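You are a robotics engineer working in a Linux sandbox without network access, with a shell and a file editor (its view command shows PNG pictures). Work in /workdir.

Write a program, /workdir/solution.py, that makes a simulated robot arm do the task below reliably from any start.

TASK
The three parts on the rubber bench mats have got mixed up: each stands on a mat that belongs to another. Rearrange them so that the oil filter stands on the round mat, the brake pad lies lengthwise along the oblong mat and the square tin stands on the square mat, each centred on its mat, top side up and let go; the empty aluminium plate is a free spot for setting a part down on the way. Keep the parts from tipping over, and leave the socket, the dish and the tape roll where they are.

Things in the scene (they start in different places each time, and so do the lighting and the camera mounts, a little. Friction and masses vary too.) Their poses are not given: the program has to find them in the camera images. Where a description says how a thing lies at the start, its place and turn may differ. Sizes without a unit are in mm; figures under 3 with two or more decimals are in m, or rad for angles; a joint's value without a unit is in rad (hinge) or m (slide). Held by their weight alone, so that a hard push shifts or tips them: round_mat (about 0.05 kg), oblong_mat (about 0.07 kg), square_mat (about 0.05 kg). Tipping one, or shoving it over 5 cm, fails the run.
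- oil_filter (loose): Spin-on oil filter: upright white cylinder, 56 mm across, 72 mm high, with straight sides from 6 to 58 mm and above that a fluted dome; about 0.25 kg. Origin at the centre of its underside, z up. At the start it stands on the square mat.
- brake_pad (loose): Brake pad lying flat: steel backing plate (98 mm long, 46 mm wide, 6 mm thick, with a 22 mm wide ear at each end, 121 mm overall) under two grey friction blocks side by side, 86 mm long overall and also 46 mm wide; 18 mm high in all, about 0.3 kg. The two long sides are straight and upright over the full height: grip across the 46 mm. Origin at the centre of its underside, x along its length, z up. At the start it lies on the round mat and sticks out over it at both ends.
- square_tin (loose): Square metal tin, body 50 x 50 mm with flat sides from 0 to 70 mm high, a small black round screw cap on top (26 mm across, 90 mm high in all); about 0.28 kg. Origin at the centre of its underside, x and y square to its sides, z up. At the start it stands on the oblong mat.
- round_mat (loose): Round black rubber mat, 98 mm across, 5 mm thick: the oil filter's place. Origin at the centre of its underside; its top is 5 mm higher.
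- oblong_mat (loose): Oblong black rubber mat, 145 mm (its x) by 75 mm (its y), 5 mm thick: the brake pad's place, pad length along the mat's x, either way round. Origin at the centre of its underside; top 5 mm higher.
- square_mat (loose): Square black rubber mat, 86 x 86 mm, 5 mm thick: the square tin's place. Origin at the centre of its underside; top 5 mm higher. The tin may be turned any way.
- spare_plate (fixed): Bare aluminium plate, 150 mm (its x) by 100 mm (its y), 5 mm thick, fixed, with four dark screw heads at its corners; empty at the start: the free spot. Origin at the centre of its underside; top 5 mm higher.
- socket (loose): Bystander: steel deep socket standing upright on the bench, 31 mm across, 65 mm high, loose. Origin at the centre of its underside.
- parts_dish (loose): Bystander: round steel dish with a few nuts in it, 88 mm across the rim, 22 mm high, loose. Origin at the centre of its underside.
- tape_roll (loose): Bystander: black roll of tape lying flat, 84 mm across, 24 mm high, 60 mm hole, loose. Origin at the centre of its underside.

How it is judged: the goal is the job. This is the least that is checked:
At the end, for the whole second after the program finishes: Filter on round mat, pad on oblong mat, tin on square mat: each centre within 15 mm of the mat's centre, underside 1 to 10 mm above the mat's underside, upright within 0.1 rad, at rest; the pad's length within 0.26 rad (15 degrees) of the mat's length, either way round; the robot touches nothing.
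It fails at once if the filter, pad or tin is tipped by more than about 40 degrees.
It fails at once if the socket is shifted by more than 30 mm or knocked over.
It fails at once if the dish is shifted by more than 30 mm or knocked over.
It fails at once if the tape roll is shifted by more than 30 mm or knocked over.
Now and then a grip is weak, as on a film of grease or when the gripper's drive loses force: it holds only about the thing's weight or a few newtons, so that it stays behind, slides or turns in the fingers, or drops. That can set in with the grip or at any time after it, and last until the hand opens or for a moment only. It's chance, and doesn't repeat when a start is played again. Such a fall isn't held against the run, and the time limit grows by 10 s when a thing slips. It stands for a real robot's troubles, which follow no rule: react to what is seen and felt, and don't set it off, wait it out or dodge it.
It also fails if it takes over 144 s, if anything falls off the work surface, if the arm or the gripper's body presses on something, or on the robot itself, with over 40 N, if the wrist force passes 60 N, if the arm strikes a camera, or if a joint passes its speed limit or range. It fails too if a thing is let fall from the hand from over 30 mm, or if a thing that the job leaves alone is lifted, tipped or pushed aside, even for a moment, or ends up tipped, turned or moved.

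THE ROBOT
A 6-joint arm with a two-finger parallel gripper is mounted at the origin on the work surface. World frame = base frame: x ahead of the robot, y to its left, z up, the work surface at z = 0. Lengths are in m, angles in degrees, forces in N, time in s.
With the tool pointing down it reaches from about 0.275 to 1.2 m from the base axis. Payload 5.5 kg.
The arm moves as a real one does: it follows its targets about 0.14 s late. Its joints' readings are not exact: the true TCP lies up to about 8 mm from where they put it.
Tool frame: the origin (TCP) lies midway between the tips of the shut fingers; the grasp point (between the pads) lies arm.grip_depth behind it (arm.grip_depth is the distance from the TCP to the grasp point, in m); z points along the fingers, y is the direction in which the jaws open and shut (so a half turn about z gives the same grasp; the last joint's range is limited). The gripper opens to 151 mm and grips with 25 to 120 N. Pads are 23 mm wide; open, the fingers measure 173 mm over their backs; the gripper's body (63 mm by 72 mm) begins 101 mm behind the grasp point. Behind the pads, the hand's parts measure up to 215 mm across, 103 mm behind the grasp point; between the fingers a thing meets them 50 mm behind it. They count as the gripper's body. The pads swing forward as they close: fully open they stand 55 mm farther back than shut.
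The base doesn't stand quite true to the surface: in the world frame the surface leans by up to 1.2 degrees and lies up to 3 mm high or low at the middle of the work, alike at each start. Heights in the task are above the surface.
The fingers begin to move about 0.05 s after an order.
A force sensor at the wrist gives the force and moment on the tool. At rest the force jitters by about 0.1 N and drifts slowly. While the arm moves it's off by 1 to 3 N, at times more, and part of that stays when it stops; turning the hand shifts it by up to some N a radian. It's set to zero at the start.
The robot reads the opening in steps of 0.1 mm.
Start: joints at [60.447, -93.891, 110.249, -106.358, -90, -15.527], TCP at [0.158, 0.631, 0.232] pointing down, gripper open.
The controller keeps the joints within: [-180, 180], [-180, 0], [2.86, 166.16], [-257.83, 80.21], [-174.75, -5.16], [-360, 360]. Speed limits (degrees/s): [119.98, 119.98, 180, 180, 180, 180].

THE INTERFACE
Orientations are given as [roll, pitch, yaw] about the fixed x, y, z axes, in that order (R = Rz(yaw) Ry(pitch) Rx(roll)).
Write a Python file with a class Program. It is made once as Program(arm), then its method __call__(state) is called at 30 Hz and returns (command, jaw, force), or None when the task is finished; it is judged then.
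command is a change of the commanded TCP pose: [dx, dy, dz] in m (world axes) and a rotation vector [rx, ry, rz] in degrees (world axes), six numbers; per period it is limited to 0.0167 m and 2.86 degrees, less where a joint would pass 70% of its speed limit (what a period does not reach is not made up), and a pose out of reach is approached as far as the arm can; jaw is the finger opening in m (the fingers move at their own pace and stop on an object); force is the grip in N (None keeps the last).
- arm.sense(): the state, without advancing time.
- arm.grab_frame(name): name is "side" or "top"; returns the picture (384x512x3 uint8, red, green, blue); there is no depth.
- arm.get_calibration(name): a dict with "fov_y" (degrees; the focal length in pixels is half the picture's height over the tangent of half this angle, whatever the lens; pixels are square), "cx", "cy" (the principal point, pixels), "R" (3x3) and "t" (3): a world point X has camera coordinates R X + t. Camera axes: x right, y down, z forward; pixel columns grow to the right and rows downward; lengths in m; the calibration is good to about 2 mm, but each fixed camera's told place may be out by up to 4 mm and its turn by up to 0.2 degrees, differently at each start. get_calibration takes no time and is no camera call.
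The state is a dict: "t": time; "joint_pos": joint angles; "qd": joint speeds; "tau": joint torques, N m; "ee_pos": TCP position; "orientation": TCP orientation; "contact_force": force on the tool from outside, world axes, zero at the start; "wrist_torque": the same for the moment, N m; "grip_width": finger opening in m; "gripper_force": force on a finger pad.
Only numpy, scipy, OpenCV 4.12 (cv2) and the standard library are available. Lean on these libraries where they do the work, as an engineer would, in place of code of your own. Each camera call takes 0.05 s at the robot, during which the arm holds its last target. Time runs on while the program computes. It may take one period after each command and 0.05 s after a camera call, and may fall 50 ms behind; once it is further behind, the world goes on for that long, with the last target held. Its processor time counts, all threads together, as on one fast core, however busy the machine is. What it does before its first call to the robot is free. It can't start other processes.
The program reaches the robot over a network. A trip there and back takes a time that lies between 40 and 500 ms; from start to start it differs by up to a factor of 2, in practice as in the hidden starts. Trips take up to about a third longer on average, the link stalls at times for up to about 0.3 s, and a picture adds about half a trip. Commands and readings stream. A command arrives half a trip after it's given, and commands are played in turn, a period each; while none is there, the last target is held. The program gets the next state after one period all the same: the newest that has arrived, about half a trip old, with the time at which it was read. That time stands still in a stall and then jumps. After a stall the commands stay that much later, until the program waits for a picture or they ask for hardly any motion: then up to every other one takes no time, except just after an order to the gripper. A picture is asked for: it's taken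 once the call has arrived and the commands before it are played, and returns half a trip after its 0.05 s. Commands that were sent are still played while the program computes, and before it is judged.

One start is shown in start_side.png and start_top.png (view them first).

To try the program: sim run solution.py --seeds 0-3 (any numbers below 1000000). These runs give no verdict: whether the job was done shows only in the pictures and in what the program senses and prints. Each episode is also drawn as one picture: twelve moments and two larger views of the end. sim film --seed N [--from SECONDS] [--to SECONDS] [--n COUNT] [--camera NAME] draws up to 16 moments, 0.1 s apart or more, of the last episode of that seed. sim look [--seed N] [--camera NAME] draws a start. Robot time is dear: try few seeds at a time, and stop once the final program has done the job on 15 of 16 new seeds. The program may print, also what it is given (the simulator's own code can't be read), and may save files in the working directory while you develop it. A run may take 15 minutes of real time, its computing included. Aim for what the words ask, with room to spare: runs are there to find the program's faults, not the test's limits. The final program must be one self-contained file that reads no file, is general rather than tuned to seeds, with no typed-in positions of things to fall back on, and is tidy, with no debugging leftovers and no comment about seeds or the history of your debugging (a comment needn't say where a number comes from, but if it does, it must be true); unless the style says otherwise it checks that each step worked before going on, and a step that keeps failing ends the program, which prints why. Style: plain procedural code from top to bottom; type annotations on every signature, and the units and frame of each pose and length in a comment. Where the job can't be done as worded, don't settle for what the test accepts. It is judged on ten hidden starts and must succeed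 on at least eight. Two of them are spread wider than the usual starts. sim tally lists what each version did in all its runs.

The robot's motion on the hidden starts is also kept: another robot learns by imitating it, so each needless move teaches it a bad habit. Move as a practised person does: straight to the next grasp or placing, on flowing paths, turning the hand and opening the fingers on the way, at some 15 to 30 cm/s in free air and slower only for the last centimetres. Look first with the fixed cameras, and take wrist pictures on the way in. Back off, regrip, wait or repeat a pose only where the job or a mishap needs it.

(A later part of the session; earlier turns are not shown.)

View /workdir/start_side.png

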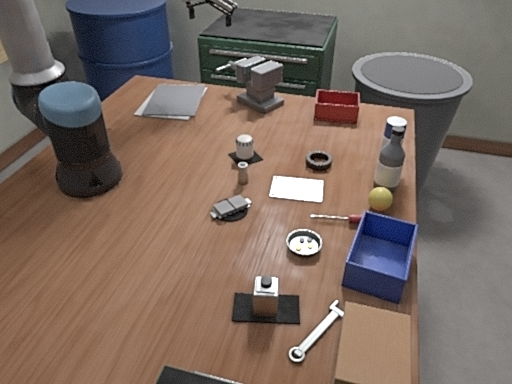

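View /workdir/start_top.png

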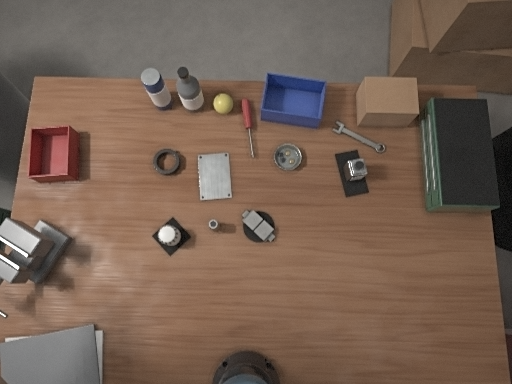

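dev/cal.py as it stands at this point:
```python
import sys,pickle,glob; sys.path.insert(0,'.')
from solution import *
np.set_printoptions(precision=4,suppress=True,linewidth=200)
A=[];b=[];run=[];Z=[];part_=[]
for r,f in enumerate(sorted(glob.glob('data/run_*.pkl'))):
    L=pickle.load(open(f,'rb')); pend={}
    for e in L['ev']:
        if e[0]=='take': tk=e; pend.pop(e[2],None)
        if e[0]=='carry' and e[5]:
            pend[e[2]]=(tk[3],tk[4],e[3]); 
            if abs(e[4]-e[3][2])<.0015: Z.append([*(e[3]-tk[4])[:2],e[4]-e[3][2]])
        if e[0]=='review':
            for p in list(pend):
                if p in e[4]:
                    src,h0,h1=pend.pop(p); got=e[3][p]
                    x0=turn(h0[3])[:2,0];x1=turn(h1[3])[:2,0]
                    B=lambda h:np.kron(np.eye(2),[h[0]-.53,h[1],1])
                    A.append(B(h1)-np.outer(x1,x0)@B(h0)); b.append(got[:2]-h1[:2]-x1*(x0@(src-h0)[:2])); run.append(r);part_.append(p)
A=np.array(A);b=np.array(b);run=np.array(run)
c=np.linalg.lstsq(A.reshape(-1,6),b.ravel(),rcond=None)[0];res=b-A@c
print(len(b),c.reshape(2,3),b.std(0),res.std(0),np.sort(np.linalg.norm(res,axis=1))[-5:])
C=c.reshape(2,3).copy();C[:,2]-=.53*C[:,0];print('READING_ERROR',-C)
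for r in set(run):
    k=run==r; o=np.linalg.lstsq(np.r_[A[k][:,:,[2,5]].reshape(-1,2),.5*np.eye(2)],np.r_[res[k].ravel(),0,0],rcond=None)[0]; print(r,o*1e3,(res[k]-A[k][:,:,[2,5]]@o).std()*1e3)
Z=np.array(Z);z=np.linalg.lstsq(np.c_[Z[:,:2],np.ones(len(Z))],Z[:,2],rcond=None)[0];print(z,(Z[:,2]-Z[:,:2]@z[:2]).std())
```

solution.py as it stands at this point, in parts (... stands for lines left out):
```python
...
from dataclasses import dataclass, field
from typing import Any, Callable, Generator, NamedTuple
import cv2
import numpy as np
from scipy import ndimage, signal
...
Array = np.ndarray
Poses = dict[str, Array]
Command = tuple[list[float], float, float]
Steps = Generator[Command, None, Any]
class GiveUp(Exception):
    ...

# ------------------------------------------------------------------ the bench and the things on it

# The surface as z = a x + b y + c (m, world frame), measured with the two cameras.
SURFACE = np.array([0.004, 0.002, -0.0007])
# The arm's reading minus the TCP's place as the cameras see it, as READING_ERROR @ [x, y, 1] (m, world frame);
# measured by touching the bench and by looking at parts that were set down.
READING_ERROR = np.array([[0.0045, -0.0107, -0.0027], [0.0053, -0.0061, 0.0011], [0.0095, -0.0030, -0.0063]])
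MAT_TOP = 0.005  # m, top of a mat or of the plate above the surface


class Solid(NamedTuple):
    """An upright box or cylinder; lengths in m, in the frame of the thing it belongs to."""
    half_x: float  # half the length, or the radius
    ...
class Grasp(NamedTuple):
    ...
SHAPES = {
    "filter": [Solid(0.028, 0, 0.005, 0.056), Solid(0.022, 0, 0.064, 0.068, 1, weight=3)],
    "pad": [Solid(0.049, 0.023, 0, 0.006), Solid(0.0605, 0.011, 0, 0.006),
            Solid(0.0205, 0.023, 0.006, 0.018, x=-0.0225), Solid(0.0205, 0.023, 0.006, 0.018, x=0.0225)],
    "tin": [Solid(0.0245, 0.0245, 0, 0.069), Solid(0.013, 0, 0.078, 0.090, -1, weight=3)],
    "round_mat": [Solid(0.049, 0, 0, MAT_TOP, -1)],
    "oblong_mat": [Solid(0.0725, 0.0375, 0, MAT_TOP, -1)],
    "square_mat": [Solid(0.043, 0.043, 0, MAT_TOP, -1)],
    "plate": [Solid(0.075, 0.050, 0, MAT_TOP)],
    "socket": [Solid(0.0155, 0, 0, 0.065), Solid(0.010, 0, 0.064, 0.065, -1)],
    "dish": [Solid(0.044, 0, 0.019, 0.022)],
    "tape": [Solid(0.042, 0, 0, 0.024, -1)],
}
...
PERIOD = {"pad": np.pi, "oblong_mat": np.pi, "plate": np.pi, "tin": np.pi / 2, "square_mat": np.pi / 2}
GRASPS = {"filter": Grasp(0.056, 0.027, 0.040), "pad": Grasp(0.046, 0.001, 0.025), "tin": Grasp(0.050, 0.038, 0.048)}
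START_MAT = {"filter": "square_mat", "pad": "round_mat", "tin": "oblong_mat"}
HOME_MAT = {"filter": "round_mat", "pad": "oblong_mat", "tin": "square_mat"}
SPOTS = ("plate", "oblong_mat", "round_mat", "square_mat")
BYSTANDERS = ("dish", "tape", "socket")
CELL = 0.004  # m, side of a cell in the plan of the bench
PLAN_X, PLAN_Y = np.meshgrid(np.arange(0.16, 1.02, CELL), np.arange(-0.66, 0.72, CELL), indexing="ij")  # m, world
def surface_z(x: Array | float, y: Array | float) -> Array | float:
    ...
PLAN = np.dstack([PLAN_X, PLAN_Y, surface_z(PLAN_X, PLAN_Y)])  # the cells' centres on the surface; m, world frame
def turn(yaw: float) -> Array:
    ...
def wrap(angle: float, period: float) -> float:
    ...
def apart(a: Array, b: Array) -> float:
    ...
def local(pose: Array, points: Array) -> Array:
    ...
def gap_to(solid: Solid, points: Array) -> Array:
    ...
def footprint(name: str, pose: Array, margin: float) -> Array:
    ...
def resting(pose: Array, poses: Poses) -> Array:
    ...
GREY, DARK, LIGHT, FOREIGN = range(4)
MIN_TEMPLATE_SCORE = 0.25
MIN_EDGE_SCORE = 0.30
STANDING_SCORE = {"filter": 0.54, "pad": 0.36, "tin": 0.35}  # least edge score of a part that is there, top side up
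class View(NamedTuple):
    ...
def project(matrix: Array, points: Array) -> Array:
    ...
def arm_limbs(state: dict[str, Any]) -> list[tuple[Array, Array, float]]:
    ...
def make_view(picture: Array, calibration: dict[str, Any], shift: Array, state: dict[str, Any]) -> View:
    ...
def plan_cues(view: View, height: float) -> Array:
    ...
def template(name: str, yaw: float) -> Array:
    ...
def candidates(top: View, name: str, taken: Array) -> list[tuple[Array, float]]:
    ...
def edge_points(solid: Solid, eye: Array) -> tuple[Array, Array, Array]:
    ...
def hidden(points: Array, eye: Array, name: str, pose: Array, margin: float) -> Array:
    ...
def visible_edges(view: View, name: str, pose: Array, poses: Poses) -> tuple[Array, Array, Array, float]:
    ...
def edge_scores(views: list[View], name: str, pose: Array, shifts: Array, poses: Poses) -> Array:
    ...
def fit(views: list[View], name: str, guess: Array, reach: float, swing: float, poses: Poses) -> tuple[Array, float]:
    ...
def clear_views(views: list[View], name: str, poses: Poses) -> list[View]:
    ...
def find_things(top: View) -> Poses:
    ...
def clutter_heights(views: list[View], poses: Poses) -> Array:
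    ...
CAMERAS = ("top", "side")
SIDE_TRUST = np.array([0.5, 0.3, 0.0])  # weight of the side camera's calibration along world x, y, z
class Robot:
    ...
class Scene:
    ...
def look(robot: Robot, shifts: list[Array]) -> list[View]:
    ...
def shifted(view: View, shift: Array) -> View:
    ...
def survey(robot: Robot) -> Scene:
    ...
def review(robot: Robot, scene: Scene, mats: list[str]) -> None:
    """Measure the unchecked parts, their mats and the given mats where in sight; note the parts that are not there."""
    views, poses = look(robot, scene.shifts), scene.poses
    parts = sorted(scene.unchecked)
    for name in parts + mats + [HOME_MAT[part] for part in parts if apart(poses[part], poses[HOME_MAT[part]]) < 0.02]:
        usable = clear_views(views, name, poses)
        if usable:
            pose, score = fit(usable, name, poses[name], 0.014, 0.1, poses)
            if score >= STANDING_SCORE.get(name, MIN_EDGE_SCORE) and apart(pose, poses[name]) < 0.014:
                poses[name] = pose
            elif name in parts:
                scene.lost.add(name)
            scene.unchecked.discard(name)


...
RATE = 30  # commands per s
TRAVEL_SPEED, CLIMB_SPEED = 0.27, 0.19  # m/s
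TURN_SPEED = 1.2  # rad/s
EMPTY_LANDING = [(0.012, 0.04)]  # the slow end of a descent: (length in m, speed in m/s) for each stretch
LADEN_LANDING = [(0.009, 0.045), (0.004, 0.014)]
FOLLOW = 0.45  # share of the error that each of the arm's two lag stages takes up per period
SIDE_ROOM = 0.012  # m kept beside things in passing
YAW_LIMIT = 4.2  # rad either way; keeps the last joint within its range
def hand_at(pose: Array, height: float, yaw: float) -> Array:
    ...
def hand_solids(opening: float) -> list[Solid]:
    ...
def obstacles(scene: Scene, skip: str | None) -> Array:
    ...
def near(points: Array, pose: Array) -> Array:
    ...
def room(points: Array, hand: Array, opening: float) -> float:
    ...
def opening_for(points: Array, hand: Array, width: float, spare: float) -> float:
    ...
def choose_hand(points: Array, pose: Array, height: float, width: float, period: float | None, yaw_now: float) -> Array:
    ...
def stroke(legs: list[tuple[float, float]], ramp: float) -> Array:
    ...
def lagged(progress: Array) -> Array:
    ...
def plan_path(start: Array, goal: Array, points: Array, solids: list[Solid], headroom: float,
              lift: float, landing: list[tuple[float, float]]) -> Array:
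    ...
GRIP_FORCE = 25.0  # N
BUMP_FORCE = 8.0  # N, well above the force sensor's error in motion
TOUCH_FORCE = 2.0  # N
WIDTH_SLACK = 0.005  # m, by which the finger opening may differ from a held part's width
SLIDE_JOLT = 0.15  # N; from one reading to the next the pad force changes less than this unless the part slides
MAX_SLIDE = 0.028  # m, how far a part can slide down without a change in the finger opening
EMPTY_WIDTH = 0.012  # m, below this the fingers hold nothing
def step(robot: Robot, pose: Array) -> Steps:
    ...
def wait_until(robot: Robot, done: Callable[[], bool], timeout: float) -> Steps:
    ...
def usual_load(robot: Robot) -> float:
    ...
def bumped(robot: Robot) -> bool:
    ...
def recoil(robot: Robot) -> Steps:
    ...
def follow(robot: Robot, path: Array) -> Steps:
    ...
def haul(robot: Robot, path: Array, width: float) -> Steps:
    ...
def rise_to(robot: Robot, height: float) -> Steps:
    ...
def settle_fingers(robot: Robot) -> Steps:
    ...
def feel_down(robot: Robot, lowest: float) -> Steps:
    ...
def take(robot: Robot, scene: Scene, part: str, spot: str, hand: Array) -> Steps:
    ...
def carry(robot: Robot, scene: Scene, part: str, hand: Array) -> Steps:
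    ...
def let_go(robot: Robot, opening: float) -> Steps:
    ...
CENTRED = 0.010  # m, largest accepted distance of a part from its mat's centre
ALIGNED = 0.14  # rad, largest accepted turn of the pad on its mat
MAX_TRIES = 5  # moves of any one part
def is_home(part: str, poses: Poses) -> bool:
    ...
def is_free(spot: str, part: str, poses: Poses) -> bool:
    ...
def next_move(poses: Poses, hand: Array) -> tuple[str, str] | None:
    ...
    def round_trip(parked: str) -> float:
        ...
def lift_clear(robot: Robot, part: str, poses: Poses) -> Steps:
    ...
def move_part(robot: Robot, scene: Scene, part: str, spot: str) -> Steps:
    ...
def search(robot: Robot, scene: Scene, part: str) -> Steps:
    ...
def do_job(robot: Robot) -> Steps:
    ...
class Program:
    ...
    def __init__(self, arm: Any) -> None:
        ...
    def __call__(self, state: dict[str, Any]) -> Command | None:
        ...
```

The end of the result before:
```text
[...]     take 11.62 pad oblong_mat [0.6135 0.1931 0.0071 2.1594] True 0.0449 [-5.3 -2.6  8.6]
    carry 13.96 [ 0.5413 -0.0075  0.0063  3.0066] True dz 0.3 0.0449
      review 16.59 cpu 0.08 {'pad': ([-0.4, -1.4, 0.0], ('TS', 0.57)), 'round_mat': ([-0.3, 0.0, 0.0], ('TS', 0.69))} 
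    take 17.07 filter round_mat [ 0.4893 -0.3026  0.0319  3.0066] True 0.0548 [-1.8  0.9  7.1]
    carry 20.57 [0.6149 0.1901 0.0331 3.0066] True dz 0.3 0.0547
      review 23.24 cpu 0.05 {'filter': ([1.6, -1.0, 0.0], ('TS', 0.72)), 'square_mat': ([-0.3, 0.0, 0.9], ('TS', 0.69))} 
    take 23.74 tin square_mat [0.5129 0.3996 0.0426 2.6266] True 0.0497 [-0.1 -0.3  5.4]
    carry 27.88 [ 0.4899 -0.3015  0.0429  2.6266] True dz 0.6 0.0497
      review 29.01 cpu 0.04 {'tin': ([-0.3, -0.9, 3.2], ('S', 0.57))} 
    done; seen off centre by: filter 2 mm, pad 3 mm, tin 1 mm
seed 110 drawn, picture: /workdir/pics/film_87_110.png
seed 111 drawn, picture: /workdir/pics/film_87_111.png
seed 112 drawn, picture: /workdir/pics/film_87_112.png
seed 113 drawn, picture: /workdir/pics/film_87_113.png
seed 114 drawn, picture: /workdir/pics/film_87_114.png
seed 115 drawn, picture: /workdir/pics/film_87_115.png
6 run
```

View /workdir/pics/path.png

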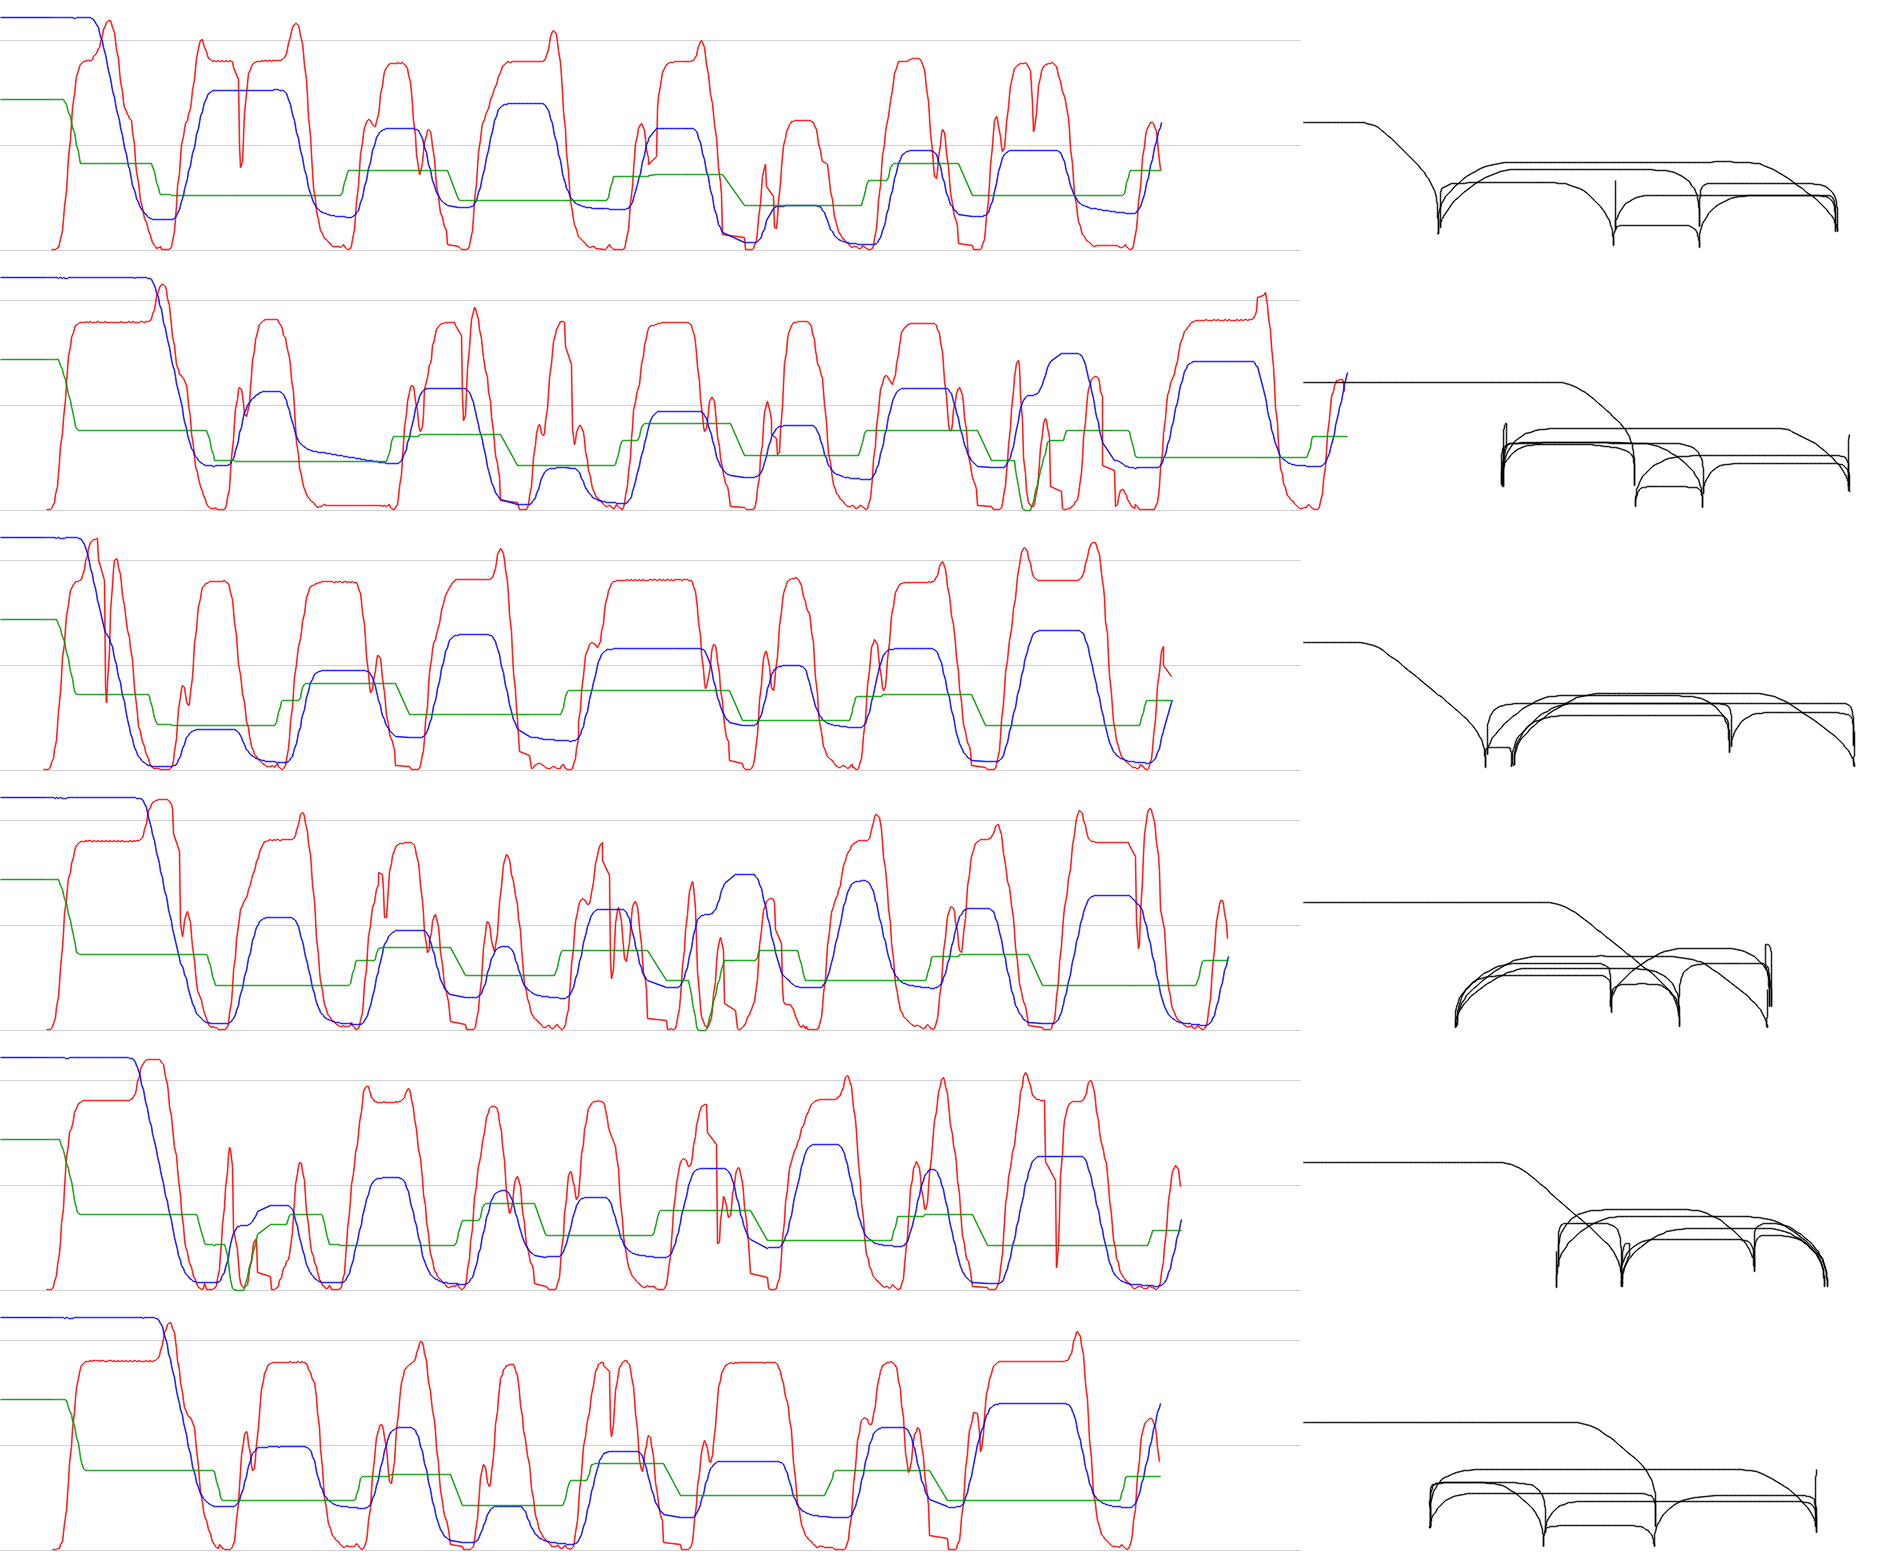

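```bash
cd /workdir; python3 dev/cal.py | head -4; python3 - <<'E'
s=open('/workdir/solution.py').read()
def rep(a,b):
    global s
    assert a in s,a
    s=s.replace(a,b)
rep("""            pose, score = fit(usable, name, poses[name], 0.014, 0.1, poses)
""","""            pose, score = fit(usable, name, poses[name], 0.014, 0.1, poses)
            if name == "tin" and usable[0] is not views[0]:
                pose[3] = poses[name][3]  # its mirror-like sides show the side camera little of its turn
""")
rep("[[0.0045, -0.0107, -0.0027], [0.0053, -0.0061, 0.0011]","[[0.0045, -0.0107, -0.0034], [0.0053, -0.0061, 0.0015]")
open('/workdir/solution.py','w').write(s)
E
awk 'length>120{print FILENAME": "FNR}' solution.py; wc -l solution.py; sed -n '/what is known/,$p' solution.py
```

```text
24 [[ 0.005   0.0112  0.0037]
 [-0.0034  0.0033 -0.0051]] [0.0052 0.003 ] [0.0016 0.0017] [0.0031 0.0035 0.0037 0.0038 0.004 ]
READING_ERROR [[-0.005  -0.0112 -0.0011]
 [ 0.0034 -0.0033  0.0033]]
solution.py: 378
863 solution.py
# ------------------------------------------------------------------ what is known

CAMERAS = ("top", "side")
SIDE_TRUST = np.array([0.5, 0.3, 0.0])  # weight of the side camera's calibration along world x, y, z


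@dataclass
class Robot:
    """The arm and what it was last told."""
    arm: Any
    state: dict[str, Any]
    target: Array  # commanded hand pose
    jaw: float  # m, commanded finger opening
    history: list[dict[str, Any]] = field(default_factory=list)  # the distinct states so far


@dataclass
class Scene:
    """What is believed about the bench."""
    poses: Poses
    shifts: list[Array]  # m, world frame: correction to each camera's told place
    clutter: Array  # m above the surface, per plan cell
    unchecked: set[str] = field(default_factory=set)  # parts not seen since the hand had them
    lost: set[str] = field(default_factory=set)  # parts that have to be searched for


def look(robot: Robot, shifts: list[Array]) -> list[View]:
    """Take a picture with each camera; shifts (m, world frame) correct the cameras' told places."""
    pictures = [robot.arm.grab_frame(name) for name in CAMERAS]
    state = robot.arm.sense()
    return [make_view(picture, robot.arm.get_calibration(name), shift, state)
            for name, picture, shift in zip(CAMERAS, pictures, shifts)]


def shifted(view: View, shift: Array) -> View:
    """The view with its camera's place corrected by shift (m, world frame)."""
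    lens = view.matrix[:, :3]
    return view._replace(matrix=np.c_[lens, -lens @ (view.eye + shift)], eye=view.eye + shift)


def survey(robot: Robot) -> Scene:
    """Locate everything, and split the two cameras' disagreement about the mats between them."""
    top, side = look(robot, [np.zeros(3)] * 2)
    poses = find_things(top)
    mismatch = np.median([(fit([side], mat, poses[mat], 0.024, 0, poses)[0] - poses[mat])[:3]
                          for mat in HOME_MAT.values()], axis=0) * [1, 1, 0]
    shifts = [mismatch * SIDE_TRUST, mismatch * (SIDE_TRUST - 1)]
    views = [shifted(top, shifts[0]), shifted(side, shifts[1])]
    poses = {name: pose + np.append(shifts[0], 0) for name, pose in poses.items()}
    for name in (*GRASPS, *SPOTS):
        poses[name], score = fit(views, name, poses[name], 0.006, 0.1, poses)
        if score < STANDING_SCORE.get(name, MIN_EDGE_SCORE):
            raise GiveUp(f"cannot make out the {name}")
    return Scene(poses, shifts, clutter_heights(views, poses))


def review(robot: Robot, scene: Scene, mats: list[str]) -> None:
    """Measure the unchecked parts, their mats and the given mats where in sight; note the parts that are not there."""
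    views, poses = look(robot, scene.shifts), scene.poses
    parts = sorted(scene.unchecked)
    for name in parts + mats + [HOME_MAT[part] for part in parts if apart(poses[part], poses[HOME_MAT[part]]) < 0.02]:
        usable = clear_views(views, name, poses)
        if usable:
            pose, score = fit(usable, name, poses[name], 0.014, 0.1, poses)
            if name == "tin" and usable[0] is not views[0]:
                pose[3] = poses[name][3]  # its mirror-like sides show the side camera little of its turn
            if score >= STANDING_SCORE.get(name, MIN_EDGE_SCORE) and apart(pose, poses[name]) < 0.014:
                poses[name] = pose
            elif name in parts:
                scene.lost.add(name)
            scene.unchecked.discard(name)


# ------------------------------------------------------------------ planning the hand's way

RATE = 30  # commands per s
TRAVEL_SPEED, CLIMB_SPEED = 0.27, 0.19  # m/s
TURN_SPEED = 1.2  # rad/s
EMPTY_LANDING = [(0.012, 0.04)]  # the slow end of a descent: (length in m, speed in m/s) for each stretch
LADEN_LANDING = [(0.009, 0.045), (0.004, 0.014)]
FOLLOW = 0.45  # share of the error that each of the arm's two lag stages takes up per period
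SIDE_ROOM = 0.012  # m kept beside things in passing
YAW_LIMIT = 4.2  # rad either way; keeps the last joint within its range


def hand_at(pose: Array, height: float, yaw: float) -> Array:
    """The hand pose with the given yaw (rad) whose TCP is truly at height (m) above a thing's origin."""
    return np.append(pose[:3] + [0, 0, height] + READING_ERROR @ [pose[0], pose[1], 1], yaw)


def hand_solids(opening: float) -> list[Solid]:
    """The fingertips, their brackets and the links above them at an opening (m); m, in the frame of the hand pose."""
    return [Solid(0.012, opening / 2 + 0.012, 0.003, 0.038), Solid(0.014, opening / 2 + 0.022, 0.038, 0.056),
            Solid(0.031, opening / 2 + 0.033, 0.056, 0.3)]


def obstacles(scene: Scene, skip: str | None) -> Array:
    """Points (m, world frame) on top of everything that stands on the bench, except the part named skip."""
    heights = scene.clutter.copy()
    for name, pose in scene.poses.items():
        if name != skip and name not in SPOTS:
            covered = footprint(name, pose, CELL / 2)
            heights[covered] = np.maximum(heights[covered], MAT_TOP + SHAPES[name][-1].top)
    return PLAN[heights > 0] + np.outer(heights[heights > 0], [0, 0, 1])


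def near(points: Array, pose: Array) -> Array:
    """Those of the world points (m) that the hand could touch at pose, in the frame of that pose."""
    return local(pose, points[(np.abs(points[:, 0] - pose[0]) < 0.14) & (np.abs(points[:, 1] - pose[1]) < 0.14)])


def room(points: Array, hand: Array, opening: float) -> float:
    """Level clearance (m) between the obstacle points (m, world frame) and the hand at a pose and opening (m)."""
    points = near(points, hand)
    return min(gap_to(solid, points[points[:, 2] > solid.bottom - 0.006]).min(initial=0.1)
               for solid in hand_solids(opening))


def opening_for(points: Array, hand: Array, width: float, spare: float) -> float:
    """A finger opening (m) up to spare (m) more than width (m); less where the obstacle points are close."""
    return width + float(np.clip(room(points, hand, width), 0.010, spare))


def choose_hand(points: Array, pose: Array, height: float, width: float, period: float | None, yaw_now: float) -> Array:
    """The hand pose height (m) above pose that needs little turning from yaw_now (rad) and has room.

    Its yaw is that of pose give or take whole periods (rad), or any if period is None. The fingers, around a part
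    of the given width (m), keep away from the obstacle points (m, world frame).
    """
    if period:
        yaws = yaw_now + wrap(pose[3] - yaw_now, period) + np.arange(-2, 3) * period
    else:
        yaws = yaw_now + np.arange(-6, 7) * np.pi / 12
    hands = [hand_at(pose, height, yaw) for yaw in yaws if abs(yaw) < YAW_LIMIT]
    return min(hands, key=lambda hand: abs(hand[3] - yaw_now) + 120 * max(0, 0.015 - room(points, hand, width + 0.03)))


def stroke(legs: list[tuple[float, float]], ramp: float) -> Array:
    """Progress (0 to 1) per period over legs of (share of the way, duration in s), smoothed over ramp (s)."""
    counts = [max(1, round(duration * RATE)) for _, duration in legs]
    speeds = np.repeat([share / count for (share, _), count in zip(legs, counts)], counts)
    progress = np.cumsum(np.convolve(speeds, np.hanning(round(ramp * RATE) + 2)[1:-1]))
    return progress / progress[-1]


def lagged(progress: Array) -> Array:
    """How the arm follows a stroke, apart from a delay that all axes share."""
    return signal.lfilter([FOLLOW ** 2], np.poly([1 - FOLLOW] * 2), np.pad(progress, (0, 12), "edge"))


def plan_path(start: Array, goal: Array, points: Array, solids: list[Solid], headroom: float,
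              lift: float, landing: list[tuple[float, float]]) -> Array:
    """Hand poses, one per period, on a single arc from start to goal.

    The solids (hand frame) pass headroom (m) over the obstacle points (m, world frame), and the hand rises by
    lift (m) before it moves on. The rise, the traverse and the descent overlap as far as that allows.
    """
    length = apart(start, goal) + 0.06 * abs(goal[3] - start[3])  # m, the way of the hand's outer parts
    stations = np.linspace(0, 1, int(length / 0.01) + 2)
    floor = np.interp(stations, [0, 1], [min(start[2], goal[2] + 0.01) + lift, goal[2] + 0.015])
    for k, station in enumerate(stations):
        pose = start + station * (goal - start)
        around = near(points, pose)
        for solid in solids:
            tallest = around[gap_to(solid, around) < SIDE_ROOM, 2].max(initial=-1)
            floor[k] = max(floor[k], pose[2] + tallest + headroom - solid.bottom)
    top = max(start[2], floor.max() + 0.012)

    across = stroke([(1, max(apart(start, goal) / TRAVEL_SPEED, abs(goal[3] - start[3]) / TURN_SPEED))], 0.6)
    rise = (top - start[2]) * stroke([(1, (top - start[2]) / CLIMB_SPEED)], 0.4)
    drop = top - goal[2]
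    legs = [(drop - sum(way for way, _ in landing), CLIMB_SPEED)] + landing
    fall = drop * stroke([(way, way / speed) for way, speed in legs], 0.35)
    made = lagged(across)
    needed, ticks = np.interp(made, stations, floor), np.arange(len(made))
    gone, coming = made * length > 0.002, (1 - made) * length > 0.002
    across_at = np.max((np.searchsorted(start[2] + lagged(rise), needed) - ticks)[gone], initial=0)
    fall_at = np.max((across_at + ticks - np.searchsorted(lagged(fall), top - needed))[coming], initial=len(rise) - 4)

    clock = np.arange(max(across_at + len(across), fall_at + len(fall)))
    path = start + np.outer(np.interp(clock - across_at, np.arange(len(across)), across, left=0), goal - start)
    path[:, 2] = (start[2] + np.interp(clock, np.arange(len(rise)), rise)
                  - np.interp(clock - fall_at, np.arange(len(fall)), fall, left=0))
    return path


# ------------------------------------------------------------------ moving, gripping, feeling

GRIP_FORCE = 25.0  # N
BUMP_FORCE = 8.0  # N, well above the force sensor's error in motion
TOUCH_FORCE = 2.0  # N
WIDTH_SLACK = 0.005  # m, by which the finger opening may differ from a held part's width
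SLIDE_JOLT = 0.15  # N; from one reading to the next the pad force changes less than this unless the part slides
MAX_SLIDE = 0.028  # m, how far a part can slide down without a change in the finger opening
EMPTY_WIDTH = 0.012  # m, below this the fingers hold nothing


def step(robot: Robot, pose: Array) -> Steps:
    """Send the hand toward a pose, as far as one period allows."""
    change = pose - robot.target
    change *= min(1.0, 0.016 / (np.linalg.norm(change[:3]) + 1e-12))
    robot.target = robot.target + change
    yield [*change[:3], 0.0, 0.0, np.degrees(change[3])], robot.jaw, GRIP_FORCE
    if not robot.history or robot.state["t"] > robot.history[-1]["t"]:
        robot.history.append(robot.state)


def wait_until(robot: Robot, done: Callable[[], bool], timeout: float) -> Steps:
    """Hold still until done() or for timeout (s); returns done()."""
    end = robot.state["t"] + timeout
    while not done() and robot.state["t"] < end:
        yield from step(robot, robot.target)
    return done()


def usual_load(robot: Robot) -> float:
    """The upward wrist force (N) over the last half second."""
    return float(np.median([state["contact_force"][2] for state in robot.history[-15:]]))


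def bumped(robot: Robot) -> bool:
    """Whether something has just begun to push against the descending hand."""
    descending = robot.target[2] < robot.state["ee_pos"][2] - 0.001
    return descending and robot.state["contact_force"][2] - usual_load(robot) > BUMP_FORCE


def recoil(robot: Robot) -> Steps:
    """Pull up sharply to cancel the part of a descent that the arm has yet to make; ends just above the bump."""
    above = np.append(robot.state["ee_pos"] + [0, 0, 0.003], robot.target[3])
    for extra in (0.012, 0.012, 0.006, 0.003) + (0.0,) * 12:  # m
        yield from step(robot, above + [0, 0, extra, 0])


def follow(robot: Robot, path: Array) -> Steps:
    """Move the empty hand through the poses of path; returns False if a bump cut it short."""
    for pose in path:
        yield from step(robot, pose)
        if bumped(robot):
            yield from recoil(robot)
            return False
    return True


def haul(robot: Robot, path: Array, width: float) -> Steps:
    """Move a part held at a finger opening of width (m) through the hand poses of path.

    A jolt in the pad force means that the part may hang lower, so the rest of the path is raised by as much as it
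    can have slid. Stops early on a bump or when the fingers close further.
    """
    slide = raised = 0.0  # m
    for pose in path:
        raised = min(slide, raised + 0.001)
        height = max(pose[2] + raised, path[-1, 2] + slide) if slide else pose[2]
        yield from step(robot, np.array([pose[0], pose[1], height, pose[3]]))
        if robot.state["grip_width"] < width - WIDTH_SLACK:
            return
        if bumped(robot):
            yield from recoil(robot)
            return
        before, now = robot.history[-2:]
        aloft = before["ee_pos"][2] > path[0, 2] + 0.001 or apart(before["ee_pos"], path[0]) > 0.003
        if aloft and abs(now["gripper_force"] - before["gripper_force"]) > SLIDE_JOLT:
            ground = min(path[0], path[-1], key=lambda end: apart(end, now["ee_pos"]))[2]
            slide = max(slide, min(now["ee_pos"][2] - ground, MAX_SLIDE))


def rise_to(robot: Robot, height: float) -> Steps:
    """Move straight up to a TCP height (m, world frame)."""
    start, way = robot.target, max(height - robot.target[2], 0.0)
    for progress in stroke([(1, way / CLIMB_SPEED)], 0.4):
        yield from step(robot, start + [0, 0, progress * way, 0])


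def settle_fingers(robot: Robot) -> Steps:
    """Wait until the closing fingers have stopped; returns their opening (m)."""
    yield from wait_until(robot, lambda: np.ptp([state["grip_width"] for state in robot.history[-3:]]) < 0.0004, 1.5)
    return robot.state["grip_width"]


def feel_down(robot: Robot, lowest: float) -> Steps:
    """Lower the held part until it is borne, it is gone or the TCP is at lowest (m, world frame).

    The target stays close to the arm's reading, which limits the pressure however late the readings come.
    """
    end, free = robot.state["t"] + 15, usual_load(robot)
    while robot.state["contact_force"][2] < min(usual_load(robot) + TOUCH_FORCE, free + BUMP_FORCE):
        height = robot.state["ee_pos"][2]
        if height < lowest or robot.state["grip_width"] < EMPTY_WIDTH:
            return
        if robot.state["t"] > end:
            raise GiveUp("the part does not come down")
        yield from step(robot, robot.target - [0, 0, np.clip(robot.target[2] - height + 0.0012, 0, 0.0003), 0])


def take(robot: Robot, scene: Scene, part: str, spot: str, hand: Array) -> Steps:
    """Grip the part at a hand pose; returns whether it is held. The last move is checked while the fingers close."""
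    width = GRASPS[part].width
    opening = opening_for(obstacles(scene, part), hand, width, 0.030)
    path = plan_path(robot.target, hand, obstacles(scene, None), hand_solids(max(opening, robot.jaw)),
                     0.016, 0.0, EMPTY_LANDING)
    clear = int(np.argmax(np.linalg.norm(path[:, :2] - robot.target[:2], axis=1) > 0.01))
    if not (yield from follow(robot, path[:clear])):
        return False
    robot.jaw = opening
    if not (yield from follow(robot, path[clear:])):
        return False
    robot.jaw = 0.0
    yield from step(robot, robot.target)
    if scene.unchecked - {part}:
        scene.unchecked.discard(part)
        review(robot, scene, [spot] if spot != "plate" else [])
    yield from wait_until(robot, lambda: robot.state["grip_width"] < width + WIDTH_SLACK, 1.5)
    if abs((yield from settle_fingers(robot)) - width) < WIDTH_SLACK:
        return True
    yield from let_go(robot, opening)
    return False


def carry(robot: Robot, scene: Scene, part: str, hand: Array) -> Steps:
    """Carry the held part to a hand pose and set it down there; returns False if it got away."""
    grasp, points = GRASPS[part], obstacles(scene, part)
    reach = max(np.hypot(abs(solid.x) + solid.half_x, solid.half_y) for solid in SHAPES[part])
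    sag = 0.0  # m, how much lower than planned the part may hang
    for _ in range(4):
        width = robot.state["grip_width"]
        load = Solid(reach, grasp.width / 2 if part == "pad" else 0, -grasp.height - sag, 0)
        path = plan_path(robot.target, hand + [0, 0, sag + 0.001, 0], points, hand_solids(grasp.width) + [load],
                         0.025, grasp.lift, LADEN_LANDING)
        yield from haul(robot, path, width)
        if robot.state["grip_width"] > width - WIDTH_SLACK and apart(robot.target, hand) < 0.004:
            yield from feel_down(robot, hand[2] - 0.008)
            if robot.state["grip_width"] > EMPTY_WIDTH:
                return True
        scene.poses[part] = resting(np.append(robot.state["ee_pos"], scene.poses[part][3]), scene.poses)
        if (yield from settle_fingers(robot)) < EMPTY_WIDTH:
            return False
        sag = SHAPES[part][-1].top - grasp.height
    raise GiveUp(f"cannot bring the {part} to its place")


def let_go(robot: Robot, opening: float) -> Steps:
    """Open the fingers to opening (m), and wait until they are well on their way."""
    enough = min(robot.state["grip_width"] + 0.005, opening - 0.002)
    robot.jaw = opening
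    if not (yield from wait_until(robot, lambda: robot.state["grip_width"] > enough, 2.0)):
        raise GiveUp("the fingers do not open")


# ------------------------------------------------------------------ the job

CENTRED = 0.010  # m, largest accepted distance of a part from its mat's centre
ALIGNED = 0.14  # rad, largest accepted turn of the pad on its mat
MAX_TRIES = 5  # moves of any one part


def is_home(part: str, poses: Poses) -> bool:
    """Whether the part stands well on its own mat."""
    pose, mat = poses[part], poses[HOME_MAT[part]]
    return apart(pose, mat) < CENTRED and (part != "pad" or abs(wrap(pose[3] - mat[3], np.pi)) < ALIGNED)


def is_free(spot: str, part: str, poses: Poses) -> bool:
    """Whether no other part is where the part would stand on the spot."""
    needed = footprint(part, poses[spot], 0.012)
    return not any((needed & footprint(other, poses[other], 0)).any() for other in GRASPS if other != part)


def next_move(poses: Poses, hand: Array) -> tuple[str, str] | None:
    """The part to move next from a hand pose and the spot it goes to; None when all are home."""
    astray = [part for part in GRASPS if not is_home(part, poses)]
    if not astray:
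        return None
    ready = [part for part in astray if is_free(HOME_MAT[part], part, poses)]
    if ready:
        part = min(ready, key=lambda name: apart(hand, poses[name]))
        return part, HOME_MAT[part]
    parkable = [part for part in astray if is_free("plate", part, poses) and apart(poses[part], poses["plate"]) > 0.02]
    if not parkable:
        raise GiveUp("no free spot to move a part to")
    owner = {mat: part for part, mat in HOME_MAT.items()}

    def round_trip(parked: str) -> float:
        second = owner[START_MAT[parked]]
        third = owner[START_MAT[second]]
        stops = [parked, "plate", second, HOME_MAT[second], third, HOME_MAT[third], "plate", HOME_MAT[parked]]
        way = [hand] + [poses[stop] for stop in stops]
        return sum(apart(a, b) for a, b in zip(way, way[1:]))

    return min(parkable, key=round_trip), "plate"


def lift_clear(robot: Robot, part: str, poses: Poses) -> Steps:
    """Raise the hand off the part, far enough for the side camera to see it."""
    yield from rise_to(robot, poses[part][2] + SHAPES[part][-1].top + 0.06)


def move_part(robot: Robot, scene: Scene, part: str, spot: str) -> Steps:
    """One attempt to move a part to a spot; the scene is updated with what came of it."""
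    grasp, poses = GRASPS[part], scene.poses
    source, points = poses[part], obstacles(scene, part)
    grip = choose_hand(points, source, grasp.height, grasp.width, PERIOD.get(part), robot.target[3])
    if (yield from take(robot, scene, part, spot, grip)):
        period = PERIOD[part] if part == "pad" else None
        release = choose_hand(points, poses[spot], MAT_TOP + grasp.height, grasp.width, period, grip[3])
        if (yield from carry(robot, scene, part, release)):
            yield from let_go(robot, opening_for(points, release, grasp.width, 0.024))
            poses[part] = resting(np.append(poses[spot][:3], source[3] + release[3] - grip[3]), poses)
            scene.unchecked.add(part)
            return
        print(f"the {part} slipped out of the fingers")
        robot.jaw = grasp.width + 0.02
    else:
        print(f"could not grip the {part}")
    yield from lift_clear(robot, part, poses)
    if apart(poses[part], source) < 0.015:
        poses[part] = source
        scene.unchecked.add(part)
        review(robot, scene, [])
    if part in scene.unchecked or apart(poses[part], source) >= 0.015:
        scene.lost.add(part)


def search(robot: Robot, scene: Scene, part: str) -> Steps:
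    """Swing the arm out of both cameras' way and look for a part around where it was last known."""
    last = scene.poses[part]
    for swing, reach in ((0.7, 0.06), (0.9, 0.14)):  # rad about the base, m
        aside = np.append(turn(np.arctan2(last[1], last[0]) + swing) @ [0.45, 0, 0.22], robot.target[3])
        path = plan_path(robot.target, aside, obstacles(scene, None), hand_solids(0.09), 0.02, 0.0, [])
        yield from follow(robot, path)
        views = look(robot, scene.shifts)
        pose, _ = fit(views, part, last, reach, PERIOD.get(part, 0) / 2, scene.poses)
        pose, score = fit(views, part, resting(pose, scene.poses), 0.008, 0.1, scene.poses)
        if score >= STANDING_SCORE[part]:
            scene.poses[part] = pose
            scene.lost.discard(part)
            scene.unchecked.discard(part)
            return
    raise GiveUp(f"the {part} is not standing anywhere near where it was; it may have fallen over")


def do_job(robot: Robot) -> Steps:
    """Move parts until all three are seen on their own mats."""
    scene = survey(robot)
    tries = dict.fromkeys(GRASPS, 0)
    part = ""
    while True:
        while scene.lost:
            yield from search(robot, scene, min(scene.lost))
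        move = next_move(scene.poses, robot.target)
        if move:
            part, spot = move
            tries[part] += 1
            if tries[part] > MAX_TRIES:
                raise GiveUp(f"the {part} is not on its mat after {MAX_TRIES} tries")
            yield from move_part(robot, scene, part, spot)
        elif scene.unchecked:
            yield from lift_clear(robot, part, scene.poses)
            review(robot, scene, [])
            scene.lost |= scene.unchecked
        else:
            break
    offsets = [f"{name} {1000 * apart(scene.poses[name], scene.poses[mat]):.0f} mm" for name, mat in HOME_MAT.items()]
    print("done; seen off centre by:", ", ".join(offsets))


class Program:
    """Plays the job, one command per period."""

    def __init__(self, arm: Any) -> None:
        state = arm.sense()
        hand = np.append(state["ee_pos"], np.radians(state["orientation"][2]))
        self.robot = Robot(arm, state, hand, state["grip_width"])
        self.steps = do_job(self.robot)

    def __call__(self, state: dict[str, Any]) -> Command | None:
        self.robot.state = state
        try:
            return next(self.steps, None)
        except GiveUp as reason:
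            print("stopped:", reason)
            return None
```

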